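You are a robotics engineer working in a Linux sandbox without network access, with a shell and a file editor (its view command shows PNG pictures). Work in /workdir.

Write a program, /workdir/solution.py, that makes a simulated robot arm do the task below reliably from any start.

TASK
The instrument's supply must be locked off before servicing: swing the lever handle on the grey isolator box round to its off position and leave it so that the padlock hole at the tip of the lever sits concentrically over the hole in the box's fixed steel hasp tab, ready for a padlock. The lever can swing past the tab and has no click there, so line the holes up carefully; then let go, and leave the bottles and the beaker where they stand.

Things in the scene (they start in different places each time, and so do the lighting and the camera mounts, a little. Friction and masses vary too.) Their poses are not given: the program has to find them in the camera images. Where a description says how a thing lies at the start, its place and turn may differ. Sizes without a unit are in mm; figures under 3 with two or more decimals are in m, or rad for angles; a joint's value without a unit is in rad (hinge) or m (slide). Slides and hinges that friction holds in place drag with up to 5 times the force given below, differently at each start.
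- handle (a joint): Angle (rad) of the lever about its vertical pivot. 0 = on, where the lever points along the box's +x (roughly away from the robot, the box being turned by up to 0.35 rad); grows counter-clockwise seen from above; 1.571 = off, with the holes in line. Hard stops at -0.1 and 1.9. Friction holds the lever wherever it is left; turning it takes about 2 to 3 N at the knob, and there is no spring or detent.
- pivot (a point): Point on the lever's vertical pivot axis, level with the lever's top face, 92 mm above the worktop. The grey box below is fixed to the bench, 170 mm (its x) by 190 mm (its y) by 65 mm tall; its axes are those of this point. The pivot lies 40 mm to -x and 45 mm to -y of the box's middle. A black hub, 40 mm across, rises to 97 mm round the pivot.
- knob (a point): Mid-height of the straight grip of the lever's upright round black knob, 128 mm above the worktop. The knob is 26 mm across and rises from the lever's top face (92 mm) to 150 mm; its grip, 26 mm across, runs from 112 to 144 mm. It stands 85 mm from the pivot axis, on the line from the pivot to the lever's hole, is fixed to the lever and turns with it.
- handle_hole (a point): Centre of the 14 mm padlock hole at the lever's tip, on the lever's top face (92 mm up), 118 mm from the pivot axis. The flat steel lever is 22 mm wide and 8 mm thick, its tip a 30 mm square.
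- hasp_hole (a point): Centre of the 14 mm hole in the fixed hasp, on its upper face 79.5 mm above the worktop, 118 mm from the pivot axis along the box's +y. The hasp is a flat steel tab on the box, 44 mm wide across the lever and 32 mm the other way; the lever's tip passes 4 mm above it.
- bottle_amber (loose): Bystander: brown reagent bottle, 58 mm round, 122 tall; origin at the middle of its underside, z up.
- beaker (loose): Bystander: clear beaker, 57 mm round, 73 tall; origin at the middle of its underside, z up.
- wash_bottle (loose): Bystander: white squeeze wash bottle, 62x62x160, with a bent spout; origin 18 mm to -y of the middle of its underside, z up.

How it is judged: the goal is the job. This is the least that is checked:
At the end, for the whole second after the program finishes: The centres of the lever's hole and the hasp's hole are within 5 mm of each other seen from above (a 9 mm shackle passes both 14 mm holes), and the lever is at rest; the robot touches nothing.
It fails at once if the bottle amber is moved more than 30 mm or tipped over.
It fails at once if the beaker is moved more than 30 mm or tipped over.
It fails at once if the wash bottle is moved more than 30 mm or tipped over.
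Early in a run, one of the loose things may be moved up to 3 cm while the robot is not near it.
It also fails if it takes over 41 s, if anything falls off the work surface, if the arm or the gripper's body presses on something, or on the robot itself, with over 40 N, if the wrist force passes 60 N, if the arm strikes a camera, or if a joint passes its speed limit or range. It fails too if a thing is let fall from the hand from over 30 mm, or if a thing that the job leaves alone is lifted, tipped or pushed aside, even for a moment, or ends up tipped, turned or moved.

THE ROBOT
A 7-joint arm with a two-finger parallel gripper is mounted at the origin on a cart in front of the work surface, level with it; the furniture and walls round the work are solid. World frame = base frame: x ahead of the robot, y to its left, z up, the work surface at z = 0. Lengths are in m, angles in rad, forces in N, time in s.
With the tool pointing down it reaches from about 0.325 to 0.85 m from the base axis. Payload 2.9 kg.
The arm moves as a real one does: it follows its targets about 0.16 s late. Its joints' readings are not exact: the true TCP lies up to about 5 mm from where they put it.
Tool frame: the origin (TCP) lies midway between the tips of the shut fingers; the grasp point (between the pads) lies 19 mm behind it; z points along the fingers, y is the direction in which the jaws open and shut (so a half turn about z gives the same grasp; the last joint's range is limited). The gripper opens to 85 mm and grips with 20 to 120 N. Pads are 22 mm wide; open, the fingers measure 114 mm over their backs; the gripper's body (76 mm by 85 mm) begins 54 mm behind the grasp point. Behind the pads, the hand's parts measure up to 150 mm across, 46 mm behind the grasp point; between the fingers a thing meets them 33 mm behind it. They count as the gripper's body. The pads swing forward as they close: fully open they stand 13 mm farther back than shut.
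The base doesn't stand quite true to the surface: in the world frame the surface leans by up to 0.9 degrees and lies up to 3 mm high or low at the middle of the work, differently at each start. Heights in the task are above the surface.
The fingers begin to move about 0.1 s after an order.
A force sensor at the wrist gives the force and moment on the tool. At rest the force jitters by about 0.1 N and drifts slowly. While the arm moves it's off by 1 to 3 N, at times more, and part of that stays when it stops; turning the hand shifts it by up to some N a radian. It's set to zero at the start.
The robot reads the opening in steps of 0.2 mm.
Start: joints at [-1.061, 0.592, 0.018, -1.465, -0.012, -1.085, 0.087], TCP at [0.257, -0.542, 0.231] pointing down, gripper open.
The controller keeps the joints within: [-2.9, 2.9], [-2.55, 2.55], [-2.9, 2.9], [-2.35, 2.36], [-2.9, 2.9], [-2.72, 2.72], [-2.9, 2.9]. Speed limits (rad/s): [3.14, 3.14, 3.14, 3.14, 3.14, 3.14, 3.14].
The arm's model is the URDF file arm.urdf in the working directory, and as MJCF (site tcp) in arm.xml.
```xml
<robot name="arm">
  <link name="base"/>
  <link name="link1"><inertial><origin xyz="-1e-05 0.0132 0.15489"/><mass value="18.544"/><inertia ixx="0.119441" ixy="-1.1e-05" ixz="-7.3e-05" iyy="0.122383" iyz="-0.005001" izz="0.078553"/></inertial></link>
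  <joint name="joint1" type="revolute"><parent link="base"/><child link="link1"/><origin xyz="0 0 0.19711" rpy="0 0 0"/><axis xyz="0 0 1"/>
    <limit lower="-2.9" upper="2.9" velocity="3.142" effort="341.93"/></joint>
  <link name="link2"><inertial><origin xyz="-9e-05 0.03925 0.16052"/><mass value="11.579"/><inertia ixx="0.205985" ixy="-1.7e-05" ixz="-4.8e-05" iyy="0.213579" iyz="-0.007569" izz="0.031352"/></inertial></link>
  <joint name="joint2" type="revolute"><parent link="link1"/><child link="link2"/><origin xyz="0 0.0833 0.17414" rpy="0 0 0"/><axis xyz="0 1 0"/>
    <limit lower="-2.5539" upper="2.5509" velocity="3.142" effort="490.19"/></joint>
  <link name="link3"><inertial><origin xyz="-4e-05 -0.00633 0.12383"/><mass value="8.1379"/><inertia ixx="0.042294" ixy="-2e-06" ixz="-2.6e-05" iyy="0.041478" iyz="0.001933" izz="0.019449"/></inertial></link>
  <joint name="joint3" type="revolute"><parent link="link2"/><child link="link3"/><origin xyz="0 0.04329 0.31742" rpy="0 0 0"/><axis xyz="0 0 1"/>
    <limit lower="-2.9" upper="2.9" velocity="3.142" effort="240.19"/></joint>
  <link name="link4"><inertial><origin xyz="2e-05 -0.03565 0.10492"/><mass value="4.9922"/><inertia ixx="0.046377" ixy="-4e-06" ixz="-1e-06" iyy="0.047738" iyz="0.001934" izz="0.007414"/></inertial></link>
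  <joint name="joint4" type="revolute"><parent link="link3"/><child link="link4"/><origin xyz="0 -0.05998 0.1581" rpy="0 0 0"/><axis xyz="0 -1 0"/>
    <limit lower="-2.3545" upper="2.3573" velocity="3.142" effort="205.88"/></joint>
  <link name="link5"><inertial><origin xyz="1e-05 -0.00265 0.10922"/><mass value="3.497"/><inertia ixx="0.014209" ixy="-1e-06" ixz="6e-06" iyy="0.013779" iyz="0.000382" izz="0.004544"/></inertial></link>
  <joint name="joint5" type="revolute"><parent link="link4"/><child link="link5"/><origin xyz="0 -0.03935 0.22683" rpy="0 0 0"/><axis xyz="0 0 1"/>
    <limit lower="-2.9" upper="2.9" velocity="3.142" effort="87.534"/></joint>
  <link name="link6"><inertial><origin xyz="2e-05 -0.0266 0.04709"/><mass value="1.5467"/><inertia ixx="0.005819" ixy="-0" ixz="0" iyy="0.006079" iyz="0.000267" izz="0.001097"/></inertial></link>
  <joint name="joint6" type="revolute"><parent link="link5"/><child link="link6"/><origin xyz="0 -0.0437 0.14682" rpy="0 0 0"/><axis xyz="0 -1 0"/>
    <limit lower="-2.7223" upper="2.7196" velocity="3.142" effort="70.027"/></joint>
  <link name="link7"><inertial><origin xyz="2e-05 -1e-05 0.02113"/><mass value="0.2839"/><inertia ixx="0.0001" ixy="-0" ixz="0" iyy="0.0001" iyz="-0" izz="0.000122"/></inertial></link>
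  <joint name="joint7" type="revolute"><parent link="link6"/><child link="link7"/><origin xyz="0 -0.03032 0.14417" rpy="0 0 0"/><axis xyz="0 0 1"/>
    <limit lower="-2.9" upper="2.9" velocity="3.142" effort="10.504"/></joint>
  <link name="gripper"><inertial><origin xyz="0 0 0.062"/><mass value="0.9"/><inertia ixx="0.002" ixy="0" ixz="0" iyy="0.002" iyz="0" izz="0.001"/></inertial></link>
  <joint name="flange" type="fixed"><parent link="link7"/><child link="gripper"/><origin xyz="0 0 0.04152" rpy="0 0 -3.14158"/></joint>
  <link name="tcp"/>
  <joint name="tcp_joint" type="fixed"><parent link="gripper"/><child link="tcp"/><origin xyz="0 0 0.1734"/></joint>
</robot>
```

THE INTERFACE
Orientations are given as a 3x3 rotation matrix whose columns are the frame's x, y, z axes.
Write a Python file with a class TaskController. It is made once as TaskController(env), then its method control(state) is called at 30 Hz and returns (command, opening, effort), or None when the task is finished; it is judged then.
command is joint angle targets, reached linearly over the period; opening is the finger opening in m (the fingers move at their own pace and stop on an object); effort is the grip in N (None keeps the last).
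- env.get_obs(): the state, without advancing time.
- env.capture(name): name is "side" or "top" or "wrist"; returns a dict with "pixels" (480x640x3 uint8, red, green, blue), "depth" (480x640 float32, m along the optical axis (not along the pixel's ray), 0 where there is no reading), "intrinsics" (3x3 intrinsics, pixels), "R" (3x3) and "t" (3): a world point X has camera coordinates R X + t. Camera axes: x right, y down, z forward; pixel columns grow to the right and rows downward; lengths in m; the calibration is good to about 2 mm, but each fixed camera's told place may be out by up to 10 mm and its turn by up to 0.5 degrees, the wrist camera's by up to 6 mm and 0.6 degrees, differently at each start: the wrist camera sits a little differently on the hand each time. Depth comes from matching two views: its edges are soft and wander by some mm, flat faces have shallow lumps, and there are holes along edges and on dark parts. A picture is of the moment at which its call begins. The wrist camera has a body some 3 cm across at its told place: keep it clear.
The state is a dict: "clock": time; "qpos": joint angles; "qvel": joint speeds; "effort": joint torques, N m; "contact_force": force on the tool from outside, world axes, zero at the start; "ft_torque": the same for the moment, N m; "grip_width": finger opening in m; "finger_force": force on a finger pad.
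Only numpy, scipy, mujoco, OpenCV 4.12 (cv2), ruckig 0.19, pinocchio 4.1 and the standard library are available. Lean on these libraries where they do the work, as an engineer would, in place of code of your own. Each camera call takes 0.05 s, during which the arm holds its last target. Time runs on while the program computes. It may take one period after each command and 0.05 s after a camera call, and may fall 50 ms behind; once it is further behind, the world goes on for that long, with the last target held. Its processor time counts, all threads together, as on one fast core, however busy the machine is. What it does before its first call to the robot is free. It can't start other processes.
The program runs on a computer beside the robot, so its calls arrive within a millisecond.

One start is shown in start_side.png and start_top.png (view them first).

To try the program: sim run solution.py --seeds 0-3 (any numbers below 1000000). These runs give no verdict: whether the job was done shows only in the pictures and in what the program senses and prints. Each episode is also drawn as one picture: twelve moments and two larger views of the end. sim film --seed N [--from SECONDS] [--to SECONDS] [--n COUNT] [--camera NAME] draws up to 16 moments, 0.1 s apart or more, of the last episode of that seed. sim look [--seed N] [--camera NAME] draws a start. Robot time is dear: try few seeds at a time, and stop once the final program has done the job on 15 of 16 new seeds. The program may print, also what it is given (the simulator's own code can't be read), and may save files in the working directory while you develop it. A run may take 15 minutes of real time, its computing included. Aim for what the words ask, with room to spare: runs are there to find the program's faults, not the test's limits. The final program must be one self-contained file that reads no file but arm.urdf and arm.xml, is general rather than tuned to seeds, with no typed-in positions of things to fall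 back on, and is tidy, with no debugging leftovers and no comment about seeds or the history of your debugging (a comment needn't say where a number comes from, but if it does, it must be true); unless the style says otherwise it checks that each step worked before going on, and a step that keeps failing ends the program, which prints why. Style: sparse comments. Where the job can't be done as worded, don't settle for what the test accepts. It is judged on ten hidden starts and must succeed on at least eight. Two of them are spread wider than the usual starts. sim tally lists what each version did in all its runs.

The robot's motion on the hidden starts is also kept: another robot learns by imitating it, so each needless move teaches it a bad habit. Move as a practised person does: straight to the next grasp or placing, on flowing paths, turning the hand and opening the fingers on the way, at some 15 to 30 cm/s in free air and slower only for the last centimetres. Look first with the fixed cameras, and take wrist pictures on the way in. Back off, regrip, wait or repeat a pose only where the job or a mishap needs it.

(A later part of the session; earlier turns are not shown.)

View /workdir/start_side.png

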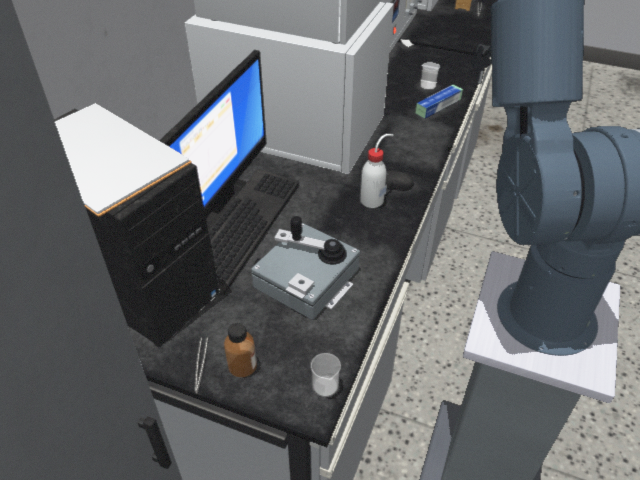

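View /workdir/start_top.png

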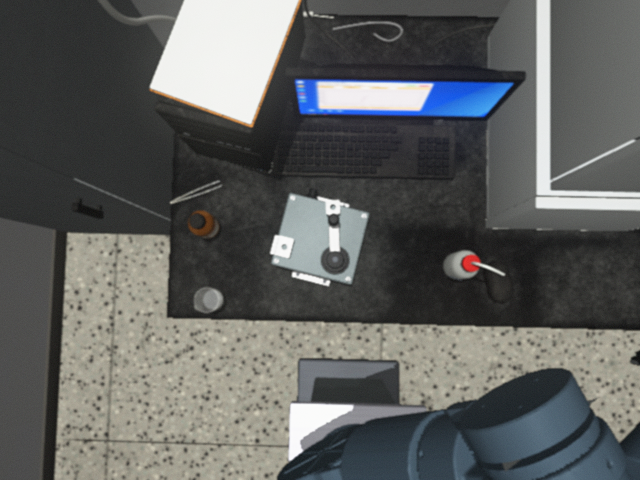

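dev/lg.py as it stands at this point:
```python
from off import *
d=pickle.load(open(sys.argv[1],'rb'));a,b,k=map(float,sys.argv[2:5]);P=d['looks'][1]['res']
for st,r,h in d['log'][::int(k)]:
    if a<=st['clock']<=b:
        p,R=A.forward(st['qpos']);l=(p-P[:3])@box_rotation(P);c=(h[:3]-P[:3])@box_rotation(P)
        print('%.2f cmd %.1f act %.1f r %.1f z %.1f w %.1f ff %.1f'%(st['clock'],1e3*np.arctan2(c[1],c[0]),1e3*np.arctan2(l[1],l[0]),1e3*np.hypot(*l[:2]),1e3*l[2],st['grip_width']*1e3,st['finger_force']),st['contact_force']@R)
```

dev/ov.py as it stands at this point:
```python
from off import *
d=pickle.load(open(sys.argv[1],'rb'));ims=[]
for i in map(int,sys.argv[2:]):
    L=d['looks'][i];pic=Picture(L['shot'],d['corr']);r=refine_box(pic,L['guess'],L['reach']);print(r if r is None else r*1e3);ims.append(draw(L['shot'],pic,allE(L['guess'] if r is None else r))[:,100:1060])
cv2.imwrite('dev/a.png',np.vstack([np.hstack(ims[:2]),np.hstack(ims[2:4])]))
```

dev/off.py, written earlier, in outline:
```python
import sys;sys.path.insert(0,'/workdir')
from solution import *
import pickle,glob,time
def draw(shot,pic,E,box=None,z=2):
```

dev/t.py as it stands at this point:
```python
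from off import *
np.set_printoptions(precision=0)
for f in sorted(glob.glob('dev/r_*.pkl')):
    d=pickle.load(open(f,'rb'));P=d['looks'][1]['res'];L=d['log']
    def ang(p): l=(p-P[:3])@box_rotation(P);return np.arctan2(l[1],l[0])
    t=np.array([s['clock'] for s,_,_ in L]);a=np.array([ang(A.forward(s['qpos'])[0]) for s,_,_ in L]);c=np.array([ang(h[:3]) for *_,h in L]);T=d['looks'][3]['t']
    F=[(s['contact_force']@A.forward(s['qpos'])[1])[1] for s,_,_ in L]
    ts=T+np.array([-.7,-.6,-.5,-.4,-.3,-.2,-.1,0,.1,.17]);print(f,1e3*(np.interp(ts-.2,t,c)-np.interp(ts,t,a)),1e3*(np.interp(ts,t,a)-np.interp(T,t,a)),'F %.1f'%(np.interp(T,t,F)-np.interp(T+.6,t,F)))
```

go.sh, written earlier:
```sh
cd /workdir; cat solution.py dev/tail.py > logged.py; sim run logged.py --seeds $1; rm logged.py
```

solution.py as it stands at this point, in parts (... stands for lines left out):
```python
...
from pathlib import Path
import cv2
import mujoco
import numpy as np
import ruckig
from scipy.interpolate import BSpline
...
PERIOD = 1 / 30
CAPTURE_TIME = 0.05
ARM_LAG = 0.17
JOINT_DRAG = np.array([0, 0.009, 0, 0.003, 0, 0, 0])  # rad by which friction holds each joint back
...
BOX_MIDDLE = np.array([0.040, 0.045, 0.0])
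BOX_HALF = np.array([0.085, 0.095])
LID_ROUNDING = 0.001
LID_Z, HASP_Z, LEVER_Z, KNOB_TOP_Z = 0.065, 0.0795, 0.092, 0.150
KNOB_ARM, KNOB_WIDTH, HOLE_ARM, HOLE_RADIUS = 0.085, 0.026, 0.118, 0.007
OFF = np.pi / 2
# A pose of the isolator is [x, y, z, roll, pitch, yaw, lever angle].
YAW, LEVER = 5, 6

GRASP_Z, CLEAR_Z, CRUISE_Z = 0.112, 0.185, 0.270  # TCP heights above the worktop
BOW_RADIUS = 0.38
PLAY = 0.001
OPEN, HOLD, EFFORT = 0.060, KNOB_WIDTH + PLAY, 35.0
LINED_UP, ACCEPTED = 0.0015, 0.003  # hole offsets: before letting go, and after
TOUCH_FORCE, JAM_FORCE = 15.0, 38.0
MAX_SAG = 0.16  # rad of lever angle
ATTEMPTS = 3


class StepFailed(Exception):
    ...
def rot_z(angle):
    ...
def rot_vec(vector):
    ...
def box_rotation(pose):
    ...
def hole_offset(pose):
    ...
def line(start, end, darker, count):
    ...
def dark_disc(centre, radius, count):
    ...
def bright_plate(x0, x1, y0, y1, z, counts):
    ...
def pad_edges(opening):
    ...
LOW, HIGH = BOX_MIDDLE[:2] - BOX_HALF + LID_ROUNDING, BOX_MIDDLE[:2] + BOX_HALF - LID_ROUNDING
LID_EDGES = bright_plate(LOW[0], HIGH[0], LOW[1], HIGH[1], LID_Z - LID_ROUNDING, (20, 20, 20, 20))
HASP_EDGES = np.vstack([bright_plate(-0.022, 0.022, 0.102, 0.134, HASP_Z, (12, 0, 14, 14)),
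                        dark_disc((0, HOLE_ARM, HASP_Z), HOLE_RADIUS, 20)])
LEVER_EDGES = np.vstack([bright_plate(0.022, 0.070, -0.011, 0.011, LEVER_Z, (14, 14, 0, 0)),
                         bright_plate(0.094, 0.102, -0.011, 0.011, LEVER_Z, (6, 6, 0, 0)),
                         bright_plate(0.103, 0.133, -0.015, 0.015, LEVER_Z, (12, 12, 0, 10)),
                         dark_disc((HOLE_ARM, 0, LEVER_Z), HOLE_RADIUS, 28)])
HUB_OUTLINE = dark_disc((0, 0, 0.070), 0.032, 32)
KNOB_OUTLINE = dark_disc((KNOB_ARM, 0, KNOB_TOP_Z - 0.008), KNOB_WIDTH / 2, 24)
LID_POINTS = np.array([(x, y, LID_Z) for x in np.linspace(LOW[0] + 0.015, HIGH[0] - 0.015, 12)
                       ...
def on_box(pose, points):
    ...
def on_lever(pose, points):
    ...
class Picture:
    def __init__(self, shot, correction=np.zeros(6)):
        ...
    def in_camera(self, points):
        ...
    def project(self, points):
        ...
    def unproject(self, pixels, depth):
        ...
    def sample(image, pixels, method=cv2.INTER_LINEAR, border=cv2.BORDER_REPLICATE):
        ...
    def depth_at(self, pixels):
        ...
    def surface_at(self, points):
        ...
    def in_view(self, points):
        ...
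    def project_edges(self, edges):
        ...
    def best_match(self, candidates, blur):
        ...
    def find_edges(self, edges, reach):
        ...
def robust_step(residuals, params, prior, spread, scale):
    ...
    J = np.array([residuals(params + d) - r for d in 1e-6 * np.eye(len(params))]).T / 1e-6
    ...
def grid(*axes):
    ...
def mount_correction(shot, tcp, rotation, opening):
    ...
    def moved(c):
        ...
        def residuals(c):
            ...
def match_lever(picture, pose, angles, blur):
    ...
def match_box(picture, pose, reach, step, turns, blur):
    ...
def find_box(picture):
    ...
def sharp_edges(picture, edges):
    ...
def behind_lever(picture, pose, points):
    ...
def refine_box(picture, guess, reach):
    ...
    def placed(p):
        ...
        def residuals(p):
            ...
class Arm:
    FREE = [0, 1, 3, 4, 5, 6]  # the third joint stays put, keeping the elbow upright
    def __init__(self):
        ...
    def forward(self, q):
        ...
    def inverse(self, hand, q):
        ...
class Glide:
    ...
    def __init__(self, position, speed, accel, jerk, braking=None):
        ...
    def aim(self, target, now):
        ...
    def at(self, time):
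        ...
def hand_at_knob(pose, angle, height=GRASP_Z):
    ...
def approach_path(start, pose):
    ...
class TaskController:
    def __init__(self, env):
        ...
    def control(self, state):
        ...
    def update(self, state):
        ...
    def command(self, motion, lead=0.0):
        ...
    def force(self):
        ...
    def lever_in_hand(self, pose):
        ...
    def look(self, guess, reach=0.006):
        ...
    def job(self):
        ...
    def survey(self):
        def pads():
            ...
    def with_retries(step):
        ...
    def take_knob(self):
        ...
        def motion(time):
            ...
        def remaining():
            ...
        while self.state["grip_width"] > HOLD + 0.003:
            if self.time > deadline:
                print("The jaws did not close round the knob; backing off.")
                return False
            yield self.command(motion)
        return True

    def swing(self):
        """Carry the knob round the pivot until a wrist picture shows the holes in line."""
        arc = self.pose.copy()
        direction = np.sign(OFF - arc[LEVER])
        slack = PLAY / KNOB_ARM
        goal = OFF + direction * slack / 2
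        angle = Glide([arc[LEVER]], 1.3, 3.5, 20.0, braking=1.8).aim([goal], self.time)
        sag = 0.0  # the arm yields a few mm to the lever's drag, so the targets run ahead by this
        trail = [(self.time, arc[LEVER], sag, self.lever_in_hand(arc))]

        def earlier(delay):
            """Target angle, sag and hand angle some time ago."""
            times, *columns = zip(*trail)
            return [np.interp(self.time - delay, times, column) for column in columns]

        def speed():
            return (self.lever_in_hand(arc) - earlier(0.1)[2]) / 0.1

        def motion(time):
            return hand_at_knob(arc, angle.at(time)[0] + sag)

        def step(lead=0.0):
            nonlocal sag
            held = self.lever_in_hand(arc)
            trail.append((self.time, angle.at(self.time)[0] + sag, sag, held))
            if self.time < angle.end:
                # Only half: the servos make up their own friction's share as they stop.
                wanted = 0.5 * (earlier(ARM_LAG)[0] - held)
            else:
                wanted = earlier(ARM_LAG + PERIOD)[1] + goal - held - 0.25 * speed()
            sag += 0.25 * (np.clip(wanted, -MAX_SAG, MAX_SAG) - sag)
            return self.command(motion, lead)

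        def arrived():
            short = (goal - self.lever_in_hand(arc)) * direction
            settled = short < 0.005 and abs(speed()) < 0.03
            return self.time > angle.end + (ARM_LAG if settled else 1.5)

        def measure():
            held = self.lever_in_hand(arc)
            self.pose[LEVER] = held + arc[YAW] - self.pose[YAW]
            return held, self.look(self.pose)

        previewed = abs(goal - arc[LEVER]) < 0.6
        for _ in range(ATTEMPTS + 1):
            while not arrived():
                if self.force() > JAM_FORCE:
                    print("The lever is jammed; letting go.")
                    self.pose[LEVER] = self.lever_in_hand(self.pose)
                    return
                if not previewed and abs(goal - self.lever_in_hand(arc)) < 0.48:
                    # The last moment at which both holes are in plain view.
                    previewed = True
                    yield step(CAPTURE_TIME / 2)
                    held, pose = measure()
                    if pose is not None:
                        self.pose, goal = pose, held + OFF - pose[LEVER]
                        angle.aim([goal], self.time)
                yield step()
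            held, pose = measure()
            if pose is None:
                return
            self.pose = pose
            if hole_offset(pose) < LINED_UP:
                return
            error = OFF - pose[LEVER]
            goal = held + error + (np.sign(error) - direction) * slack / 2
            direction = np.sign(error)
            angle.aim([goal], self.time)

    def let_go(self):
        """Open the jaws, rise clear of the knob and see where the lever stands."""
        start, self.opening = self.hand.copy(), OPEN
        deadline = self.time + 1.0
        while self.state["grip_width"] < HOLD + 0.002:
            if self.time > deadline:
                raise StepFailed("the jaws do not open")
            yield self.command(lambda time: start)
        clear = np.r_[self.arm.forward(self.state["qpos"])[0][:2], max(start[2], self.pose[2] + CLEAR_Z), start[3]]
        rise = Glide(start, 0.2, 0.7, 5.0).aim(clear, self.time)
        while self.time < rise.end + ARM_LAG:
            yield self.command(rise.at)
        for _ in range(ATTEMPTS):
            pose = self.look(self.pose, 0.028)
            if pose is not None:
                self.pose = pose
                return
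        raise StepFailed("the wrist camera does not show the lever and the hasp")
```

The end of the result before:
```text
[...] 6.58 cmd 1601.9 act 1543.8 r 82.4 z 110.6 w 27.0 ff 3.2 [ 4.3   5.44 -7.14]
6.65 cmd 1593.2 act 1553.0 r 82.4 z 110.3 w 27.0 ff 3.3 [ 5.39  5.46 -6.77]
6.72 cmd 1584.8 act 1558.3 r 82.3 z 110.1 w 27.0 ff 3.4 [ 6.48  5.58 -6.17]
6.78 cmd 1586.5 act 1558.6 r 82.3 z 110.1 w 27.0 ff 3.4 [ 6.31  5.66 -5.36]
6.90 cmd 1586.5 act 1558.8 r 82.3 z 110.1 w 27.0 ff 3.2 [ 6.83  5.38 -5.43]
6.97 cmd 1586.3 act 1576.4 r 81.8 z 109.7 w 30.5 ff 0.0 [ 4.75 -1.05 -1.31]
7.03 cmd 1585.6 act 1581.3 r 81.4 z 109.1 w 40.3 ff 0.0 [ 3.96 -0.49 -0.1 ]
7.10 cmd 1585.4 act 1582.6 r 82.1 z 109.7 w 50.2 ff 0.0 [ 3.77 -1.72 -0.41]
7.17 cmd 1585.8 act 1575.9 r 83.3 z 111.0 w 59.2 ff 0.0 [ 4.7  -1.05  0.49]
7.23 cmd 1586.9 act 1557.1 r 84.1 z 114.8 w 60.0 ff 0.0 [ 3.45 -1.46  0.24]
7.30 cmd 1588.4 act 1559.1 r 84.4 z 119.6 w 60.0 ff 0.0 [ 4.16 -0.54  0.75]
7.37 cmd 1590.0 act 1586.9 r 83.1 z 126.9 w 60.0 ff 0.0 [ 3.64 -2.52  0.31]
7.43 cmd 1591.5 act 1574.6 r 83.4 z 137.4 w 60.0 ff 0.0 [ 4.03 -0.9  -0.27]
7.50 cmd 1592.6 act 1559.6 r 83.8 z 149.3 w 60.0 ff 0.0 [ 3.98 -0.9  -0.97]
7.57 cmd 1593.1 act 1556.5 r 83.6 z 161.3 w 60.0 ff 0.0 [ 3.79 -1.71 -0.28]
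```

```bash
cd /workdir; python - <<'E'
s=open('/workdir/solution.py').read()
a=s.index("    def swing(self)");b=s.index("    def let_go(self)")
s=s[:a]+'''    def swing(self):
        """Carry the knob round the pivot until a wrist picture shows the holes in line."""
        arc = self.pose.copy()
        direction = np.sign(OFF - arc[LEVER])
        slack = PLAY / KNOB_ARM
        goal = OFF + direction * slack / 2
        angle = Glide([arc[LEVER]], 1.3, 3.5, 20.0, braking=1.8).aim([goal], self.time)
        sag, nudging = 0.0, False
        trail = [(self.time, arc[LEVER], self.lever_in_hand(arc))]

        def earlier(delay):
            """The target's angle and the hand's, some time ago."""
            times, *columns = zip(*trail)
            return [np.interp(self.time - delay, times, column) for column in columns]

        def motion(time):
            return hand_at_knob(arc, angle.at(time)[0] + sag)

        def step(lead=0.0):
            # The arm yields a few mm to the lever's drag, so the targets run ahead by most of
            # that; the servos make up the rest as they stop.
            nonlocal sag
            held = self.lever_in_hand(arc)
            trail.append((self.time, angle.at(self.time)[0] + sag, held))
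            if self.time < angle.end and not nudging:
                sag += 0.25 * (np.clip(0.75 * (earlier(ARM_LAG)[0] - held), -MAX_SAG, MAX_SAG) - sag)
            return self.command(motion, lead)

        def at_rest():
            still = abs(self.lever_in_hand(arc) - earlier(0.1)[1]) < 0.004
            return self.time > angle.end + (ARM_LAG if still else 1.0)

        def measure():
            held = self.lever_in_hand(arc)
            self.pose[LEVER] = held + arc[YAW] - self.pose[YAW]
            return held, self.look(self.pose)

        previewed = abs(goal - arc[LEVER]) < 0.6
        for _ in range(ATTEMPTS + 1):
            while not at_rest():
                if self.force() > JAM_FORCE:
                    print("The lever is jammed; letting go.")
                    self.pose[LEVER] = self.lever_in_hand(self.pose)
                    return
                if not previewed and abs(goal - self.lever_in_hand(arc)) < 0.48:
                    # Both holes are in plain view, just before the tip covers the hasp.
                    previewed = True
                    yield step(CAPTURE_TIME / 2)
                    held, pose = measure()
                    if pose is not None:
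                        self.pose, goal = pose, held + OFF - pose[LEVER]
                        angle.aim([goal], self.time)
                yield step()
            held, pose = measure()
            if pose is None:
                return
            self.pose = pose
            if hole_offset(pose) < LINED_UP:
                return
            error = OFF - pose[LEVER]
            if error * direction < 0:
                # Going back: first unload the arm and cross the play to the other pad.
                direction = -direction
                goal = held - sag + direction * slack
            goal, nudging = goal + error, True
            angle.aim([goal], self.time)

'''+s[b:]
s=s.replace("LINED_UP, ACCEPTED = 0.0015, 0.003","LINED_UP, ACCEPTED = 0.0017, 0.003")
open('/workdir/solution.py','w').write(s)
E
rm dev/r_*; sh dev/go.sh 8-11 | grep -v drawn;sh dev/go.sh 1 | grep -v drawn
```

```text
seed 8: ran (8.77 s, 0.06 s of it while the program computed)
  peaks (forces smoothed over 0.04 s; joint_speed as a share of its limit): {'wrist_N': 8.25, 'joint_speed': 0.36}
  printed:
    look 2.99 [458.8, 116.5, -5.8, -3.0, 10.6, 277.6, 473.0]
    look 3.38 [459.1, 115.7, -4.6, -9.4, 14.3, 277.1, 466.5]
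    look 5.19 [459.7, 117.4, -4.2, 2.5, 14.6, 277.9, 1146.6]
    look 6.21 [459.8, 117.2, -3.9, -3.1, 9.6, 272.3, 1583.3]
    look 7.39 [460.6, 115.7, -4.1, -10.7, 3.3, 270.5, 1582.9]
    Lever off: the holes are 1.4 mm apart.
    /workdir/dev/r_0.1157.pkl [-1.9  1.2 -0.9 -0.   2.3  2.4]
seed 9: ran (13.27 s, 0.07 s of it while the program computed)
  peaks (forces smoothed over 0.04 s; joint_speed as a share of its limit): {'wrist_N': 6.11, 'joint_speed': 0.4}
  printed:
    look 2.90 [498.2, 45.4, -2.3, 0.8, 7.4, 737.4, 377.3]
    look 3.28 [498.4, 44.7, -3.2, 6.4, 8.1, 726.5, 390.6]
    look 5.13 [496.3, 44.6, -4.1, 0.6, 18.0, 737.4, 1131.2]
    look 6.05 [495.6, 43.4, -3.0, -11.2, 20.6, 728.8, 1586.3]
    look 6.67 [495.6, 43.3, -2.6, -13.8, 21.6, 729.4, 1588.8]
    look 7.22 [495.5, 43.3, -2.5, -14.1, 21.9, 729.1, 1589.7]
    look 7.77 [496.1, 43.6, -3.5, -8.1, 19.6, 731.6, 1534.1]
    look 8.92 [495.0, 44.6, -3.0, -3.0, 25.9, 731.4, 1527.1]
    look 10.70 [495.6, 43.2, -2.5, -14.3, 21.6, 729.2, 1564.5]
    look 11.88 [495.0, 44.9, -2.8, -2.7, 25.1, 731.9, 1564.5]
    Lever off: the holes are 0.7 mm apart.
    /workdir/dev/r_0.0449.pkl [ 2.8  0.1 -1.5  0.9  1.   0.4]
seed 10: ran (8.71 s, 0.06 s of it while the program computed)
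  peaks (forces smoothed over 0.04 s; joint_speed as a share of its limit): {'wrist_N': 5.87, 'joint_speed': 0.35}
  printed:
    look 2.83 [467.3, 84.3, -1.5, 11.0, 18.3, -6.6, 263.4]
    look 3.21 [467.9, 83.9, -1.4, 6.3, 18.2, -6.3, 259.5]
    look 5.19 [468.8, 84.9, -2.2, 9.0, 15.9, -4.1, 1162.3]
    look 6.14 [468.3, 84.4, -1.5, 1.9, 21.5, -5.8, 1579.6]
    look 7.33 [468.1, 83.8, -1.2, -0.8, 19.9, -7.1, 1581.4]
    Lever off: the holes are 1.2 mm apart.
    /workdir/dev/r_0.0838.pkl [-3.   2.2  3.4  0.4 -1.5 -1. ]
seed 11: ran (8.31 s, 0.06 s of it while the program computed)
  peaks (forces smoothed over 0.04 s; joint_speed as a share of its limit): {'wrist_N': 10.36, 'joint_speed': 0.35}
  printed:
    look 2.46 [441.5, 21.2, -6.9, -7.0, 6.4, -307.7, 43.2]
    look 2.81 [440.2, 17.9, -6.1, -9.9, 10.8, -311.9, 47.3]
    look 4.96 [442.5, 19.5, -6.6, 1.5, -4.0, -295.0, 1134.0]
    look 5.74 [442.0, 19.1, -5.7, -8.2, -1.2, -316.5, 1579.7]
    look 6.92 [442.2, 18.3, -5.7, -9.0, -0.7, -317.4, 1585.8]
    Lever off: the holes are 1.8 mm apart.
    /workdir/dev/r_0.0183.pkl [ 1.7  3.5  3.2 -0.2  3.3  1.8]
4 run
seed 1: ran (9.13 s, 0.05 s of it while the program computed)
  peaks (forces smoothed over 0.04 s; joint_speed as a share of its limit): {'wrist_N': 11.64, 'joint_speed': 0.37}
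  printed:
    look 3.18 [440.5, 192.4, -2.1, -3.6, 15.5, 291.7, 139.1]
    look 3.57 [441.2, 192.4, -2.2, -7.2, 15.5, 291.9, 137.8]
    look 5.62 [441.8, 193.6, -3.0, -3.1, 19.0, 293.5, 1166.2]
    look 6.57 [441.6, 193.3, -2.3, -9.0, 20.9, 291.5, 1568.5]
    look 7.75 [441.6, 192.9, -1.9, -8.6, 20.6, 291.6, 1567.9]
    Lever off: the holes are 0.3 mm apart.
    /workdir/dev/r_0.1929.pkl [-3.3  2.  -0.4 -0.  -0.8 -0.6]
1 run
```

```bash
cd /workdir; python dev/lg.py dev/r_0.0449.pkl 5.5 8.1 2 | cut -c1-80;  python dev/lg.py dev/r_0.0183.pkl 5.3 6.1 1 | cut -c1-80; python dev/lg.py dev/r_0.0838.pkl 5.6 6.4 2 | cut -c1-80;python dev/ov.py dev/r_0.0183.pkl 0 1 2 3
```

View /workdir/dev/a.png

```text
5.52 cmd 1576.6 act 1453.6 r 87.2 z 113.9 w 27.0 ff 1.7 [-0.89  1.29 -1.57]
5.58 cmd 1594.8 act 1489.6 r 88.0 z 113.6 w 27.0 ff 1.7 [-0.88  1.78 -1.87]
5.65 cmd 1604.8 act 1520.5 r 88.1 z 113.3 w 27.0 ff 1.9 [ 0.95  1.58 -3.84]
5.72 cmd 1608.9 act 1544.4 r 88.3 z 112.6 w 27.0 ff 1.9 [ 0.75  1.82 -3.73]
5.78 cmd 1608.9 act 1560.4 r 88.3 z 111.9 w 27.0 ff 1.9 [ 1.62  2.24 -3.89]
5.85 cmd 1608.9 act 1573.5 r 88.2 z 111.6 w 27.0 ff 2.2 [ 4.8   2.89 -3.06]
5.92 cmd 1608.9 act 1586.9 r 87.8 z 111.2 w 27.0 ff 2.2 [ 5.61  2.62 -2.07]
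5.98 cmd 1608.9 act 1595.9 r 87.4 z 111.1 w 27.0 ff 2.1 [ 5.7   2.7  -1.28]
6.05 cmd 1608.9 act 1597.1 r 87.3 z 111.0 w 27.0 ff 2.1 [ 5.94  2.99 -0.85]
6.17 cmd 1607.9 act 1597.8 r 87.2 z 111.0 w 27.0 ff 2.1 [ 5.8   2.86 -0.87]
6.23 cmd 1601.3 act 1597.9 r 87.2 z 111.0 w 27.0 ff 2.1 [ 5.67  2.6  -0.91]
6.30 cmd 1589.2 act 1597.9 r 87.2 z 111.0 w 27.0 ff 2.1 [ 5.72  2.74 -0.82]
6.37 cmd 1577.2 act 1597.9 r 87.2 z 111.0 w 27.0 ff 2.2 [ 6.    3.02 -0.84]
6.43 cmd 1570.9 act 1597.8 r 87.2 z 111.0 w 27.0 ff 2.1 [ 6.2   2.9  -0.71]
6.50 cmd 1570.1 act 1598.2 r 87.2 z 111.0 w 27.0 ff 2.1 [ 5.63  3.14 -0.47]
6.57 cmd 1570.1 act 1598.3 r 87.2 z 111.0 w 27.0 ff 2.0 [ 5.91  2.68 -0.2 ]
6.63 cmd 1570.1 act 1598.4 r 87.2 z 111.0 w 27.0 ff 2.0 [ 5.97  2.82 -0.28]
6.70 cmd 1570.0 act 1598.3 r 87.2 z 111.0 w 27.0 ff 2.0 [ 5.57  2.62 -0.25]
6.82 cmd 1566.8 act 1598.3 r 87.2 z 111.0 w 27.0 ff 2.0 [ 6.1   2.62 -0.2 ]
6.88 cmd 1559.5 act 1598.3 r 87.2 z 111.0 w 27.0 ff 2.0 [ 5.95  2.53 -0.32]
6.95 cmd 1553.4 act 1598.3 r 87.2 z 111.0 w 27.0 ff 2.1 [ 6.04  2.49 -0.26]
7.02 cmd 1552.1 act 1598.3 r 87.2 z 111.0 w 27.0 ff 2.1 [ 5.94  2.53 -0.13]
7.08 cmd 1552.1 act 1598.3 r 87.2 z 111.0 w 27.0 ff 2.0 [5.68 2.43 0.12]
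7.15 cmd 1552.1 act 1598.3 r 87.2 z 111.0 w 27.0 ff 2.0 [5.71 2.32 0.15]
7.22 cmd 1552.1 act 1598.3 r 87.2 z 111.0 w 27.0 ff 2.0 [ 5.75  2.33 -0.19]
7.33 cmd 1551.1 act 1598.4 r 87.2 z 111.0 w 27.0 ff 2.0 [5.82 2.28 0.12]
7.40 cmd 1545.3 act 1598.2 r 87.2 z 111.0 w 27.0 ff 1.9 [5.84 2.01 0.31]
7.47 cmd 1537.5 act 1596.4 r 86.4 z 111.3 w 27.0 ff 0.1 [ 2.12 -1.75  0.27]
7.53 cmd 1533.5 act 1585.5 r 85.9 z 111.7 w 27.0 ff 1.9 [ 2.48 -5.31  4.25]
7.60 cmd 1533.1 act 1565.8 r 85.5 z 112.1 w 27.0 ff 2.2 [ 5.52 -6.26  2.77]
7.67 cmd 1533.1 act 1542.1 r 84.7 z 113.0 w 27.0 ff 2.1 [ 4.99 -6.12  2.15]
7.73 cmd 1533.1 act 1536.4 r 84.5 z 113.3 w 27.0 ff 1.6 [ 3.32 -4.86  2.67]
7.80 cmd 1533.1 act 1536.3 r 84.4 z 113.3 w 27.0 ff 1.8 [ 3.67 -5.49  1.28]
7.92 cmd 1533.1 act 1533.2 r 84.2 z 112.8 w 27.0 ff 1.9 [ 3.61 -5.8  -3.44]
7.98 cmd 1533.0 act 1524.0 r 83.9 z 112.6 w 30.5 ff 0.0 [ 1.75 -1.97  0.16]
8.05 cmd 1532.2 act 1518.6 r 83.9 z 112.5 w 40.3 ff 0.0 [ 1.71 -1.73  0.14]
5.31 cmd 1574.7 act 1449.4 r 84.0 z 111.7 w 27.0 ff 2.8 [2.42 5.94 3.9 ]
5.34 cmd 1585.2 act 1471.2 r 84.1 z 111.6 w 27.0 ff 2.8 [2.89 5.83 3.21]
5.38 cmd 1593.8 act 1491.4 r 84.1 z 111.6 w 27.0 ff 2.7 [2.77 5.32 2.3 ]
5.41 cmd 1600.6 act 1509.1 r 84.1 z 111.6 w 27.0 ff 2.7 [2.08 5.69 0.93]
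5.44 cmd 1605.6 act 1524.2 r 84.1 z 111.5 w 27.0 ff 2.7 [ 2.56  5.5  -1.04]
5.47 cmd 1608.8 act 1536.8 r 84.1 z 111.4 w 27.0 ff 2.6 [ 1.85  5.63 -3.45]
5.51 cmd 1610.8 act 1547.0 r 84.1 z 111.4 w 27.0 ff 2.6 [ 1.68  5.52 -5.67]
5.54 cmd 1612.2 act 1555.9 r 84.1 z 111.2 w 27.0 ff 2.5 [ 1.75  5.51 -5.94]
5.58 cmd 1612.2 act 1563.9 r 84.1 z 110.8 w 27.0 ff 2.5 [ 0.9   5.6  -5.79]
5.61 cmd 1612.2 act 1570.4 r 84.2 z 110.5 w 27.0 ff 2.5 [ 0.91  5.1  -5.34]
5.64 cmd 1612.2 act 1574.4 r 84.2 z 110.3 w 27.0 ff 2.4 [ 0.98  4.97 -5.02]
5.67 cmd 1612.2 act 1576.5 r 84.2 z 110.3 w 27.0 ff 2.4 [ 0.63  5.34 -4.67]
5.71 cmd 1612.2 act 1577.9 r 84.2 z 110.3 w 27.0 ff 2.4 [ 0.05  5.41 -5.27]
5.74 cmd 1612.2 act 1579.2 r 84.2 z 110.2 w 27.0 ff 2.4 [-0.01  5.39 -5.25]
5.78 cmd 1612.2 act 1580.2 r 84.2 z 110.1 w 27.0 ff 2.4 [ 0.41  5.28 -5.28]
5.86 cmd 1612.2 act 1581.2 r 84.2 z 110.1 w 27.0 ff 2.4 [ 0.63  5.83 -5.47]
5.89 cmd 1612.2 act 1582.9 r 84.2 z 110.1 w 27.0 ff 2.4 [ 0.68  5.72 -5.58]
5.92 cmd 1612.2 act 1584.6 r 84.2 z 110.0 w 27.0 ff 2.4 [ 1.    5.65 -5.45]
5.96 cmd 1611.9 act 1598.1 r 84.0 z 109.7 w 30.5 ff 0.0 [ 1.77  0.78 -0.52]
5.99 cmd 1611.3 act 1609.4 r 83.6 z 109.2 w 35.3 ff 0.0 [ 1.16 -0.2  -0.02]
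6.03 cmd 1610.8 act 1610.3 r 83.6 z 109.1 w 40.3 ff 0.0 [ 1.57  0.7  -0.34]
6.06 cmd 1610.3 act 1611.4 r 83.6 z 109.3 w 45.3 ff 0.0 [ 1.5   0.63 -0.49]
6.09 cmd 1609.8 act 1611.6 r 83.7 z 109.7 w 50.2 ff 0.0 [ 0.96  0.22 -0.22]
5.64 cmd 1561.6 act 1507.2 r 84.3 z 112.0 w 27.0 ff 1.4 [-2.81  4.44 -1.99]
5.71 cmd 1567.5 act 1533.2 r 84.5 z 111.7 w 27.0 ff 1.5 [-2.65  4.97 -2.87]
5.78 cmd 1567.4 act 1550.8 r 84.8 z 111.1 w 27.0 ff 1.5 [-1.8   4.79 -3.09]
5.84 cmd 1566.6 act 1560.9 r 84.9 z 110.5 w 27.0 ff 1.4 [-1.98  4.39 -2.93]
5.91 cmd 1569.0 act 1563.0 r 84.9 z 110.5 w 27.0 ff 1.4 [-1.83  4.56 -2.76]
5.97 cmd 1569.0 act 1564.1 r 84.9 z 110.4 w 27.0 ff 1.5 [-1.6   4.89 -3.23]
6.04 cmd 1569.0 act 1567.7 r 84.9 z 110.6 w 27.0 ff 1.5 [-0.78  5.07  0.22]
6.11 cmd 1569.0 act 1572.9 r 84.9 z 110.8 w 27.0 ff 1.5 [-0.72  4.54  2.97]
6.17 cmd 1569.0 act 1572.5 r 84.8 z 111.3 w 27.0 ff 1.0 [-0.67  3.94  1.76]
6.29 cmd 1569.0 act 1572.0 r 84.8 z 111.8 w 27.0 ff 0.6 [-1.09  2.96  1.03]
6.36 cmd 1569.1 act 1573.7 r 84.8 z 111.9 w 30.5 ff 0.0 [-0.65  1.78 -0.29]
[ 441.51   21.16   -6.93   -7.04    6.42 -307.7    43.23]
[ 440.15   17.9    -6.1    -9.94   10.76 -311.92   47.34]
[ 442.49   19.49   -6.56    1.51   -4.03 -295.02 1133.99]
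[ 441.97   19.1    -5.68   -8.24   -1.16 -316.48 1579.74]
```

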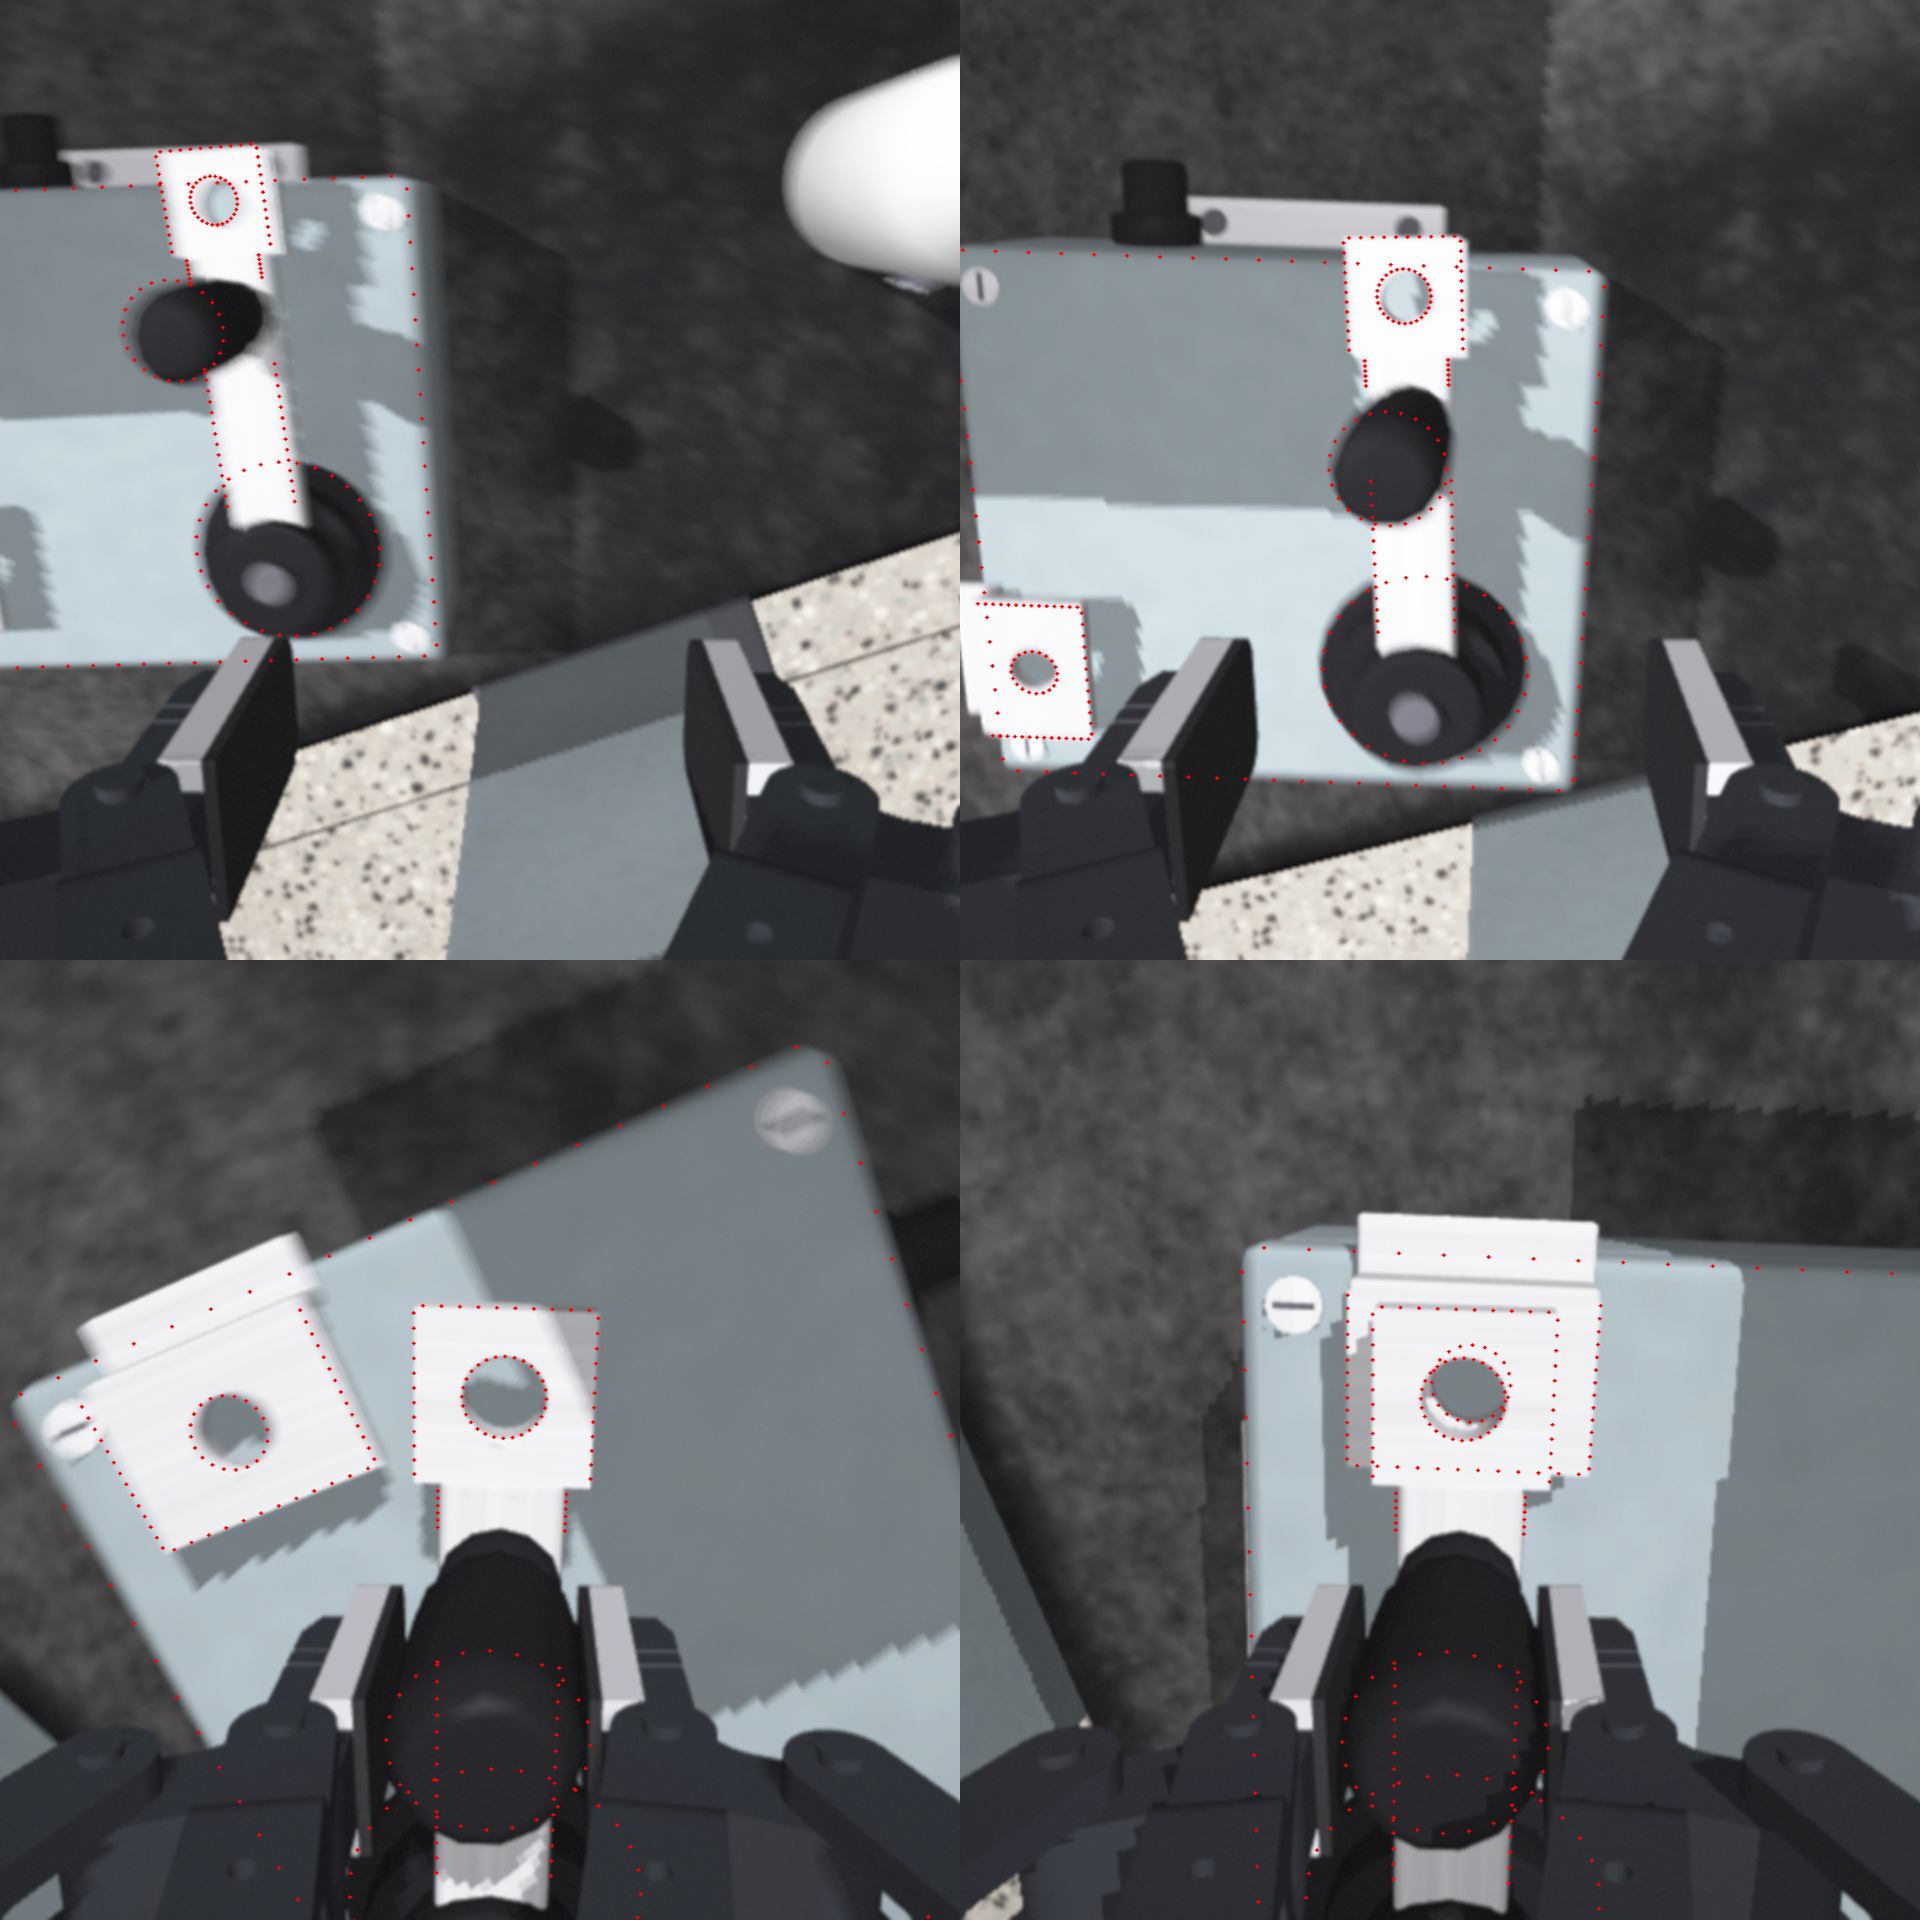

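```bash
cd /workdir; cat > dev/t.py <<'E'
from off import *
for f in sorted(glob.glob('dev/r_*.pkl')+glob.glob('dev/old/r_*.pkl')):
    d=pickle.load(open(f,'rb'));K=d['looks'];P=K[1]['res'];L=d['log']
    def held(k): return k['guess'][6]+k['guess'][5]-P[5]
    g1=held(K[2])+OFF-K[2]['res'][6];g2=g1+P[5]-K[2]['res'][5];g=held(K[3])+OFF-K[3]['res'][6]
    print(f,'none %.1f raw %.1f yawfix %.1f'%(1e3*(OFF+.006-g),1e3*(g1-g),1e3*(g2-g)))
E
python dev/t.py
```

```text
dev/old/r_-0.0075.pkl none 0.7 raw 6.1 yawfix 1.4
dev/old/r_-0.0779.pkl none 15.7 raw 4.9 yawfix 2.2
dev/old/r_0.0359.pkl none 22.1 raw 9.4 yawfix 8.7
dev/old/r_0.0447.pkl none -7.5 raw 7.0 yawfix -4.1
dev/old/r_0.0528.pkl none 12.0 raw 5.0 yawfix 2.8
dev/old/r_0.0569.pkl none 25.6 raw 9.2 yawfix 8.6
dev/old/r_0.0619.pkl none 18.0 raw 7.8 yawfix 6.2
dev/old/r_0.0927.pkl none 6.3 raw 3.3 yawfix 1.5
dev/old/r_0.1157.pkl none 10.8 raw 6.9 yawfix 5.7
dev/old/r_0.1929.pkl none 20.8 raw 6.6 yawfix 5.3
dev/r_0.0183.pkl none 5.5 raw 23.6 yawfix 6.7
dev/r_0.0449.pkl none -5.1 raw 8.6 yawfix -2.4
dev/r_0.0838.pkl none 13.1 raw 6.2 yawfix 4.0
dev/r_0.1157.pkl none 11.7 raw 7.4 yawfix 6.6
dev/r_0.1929.pkl none 22.7 raw 7.2 yawfix 5.6
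```

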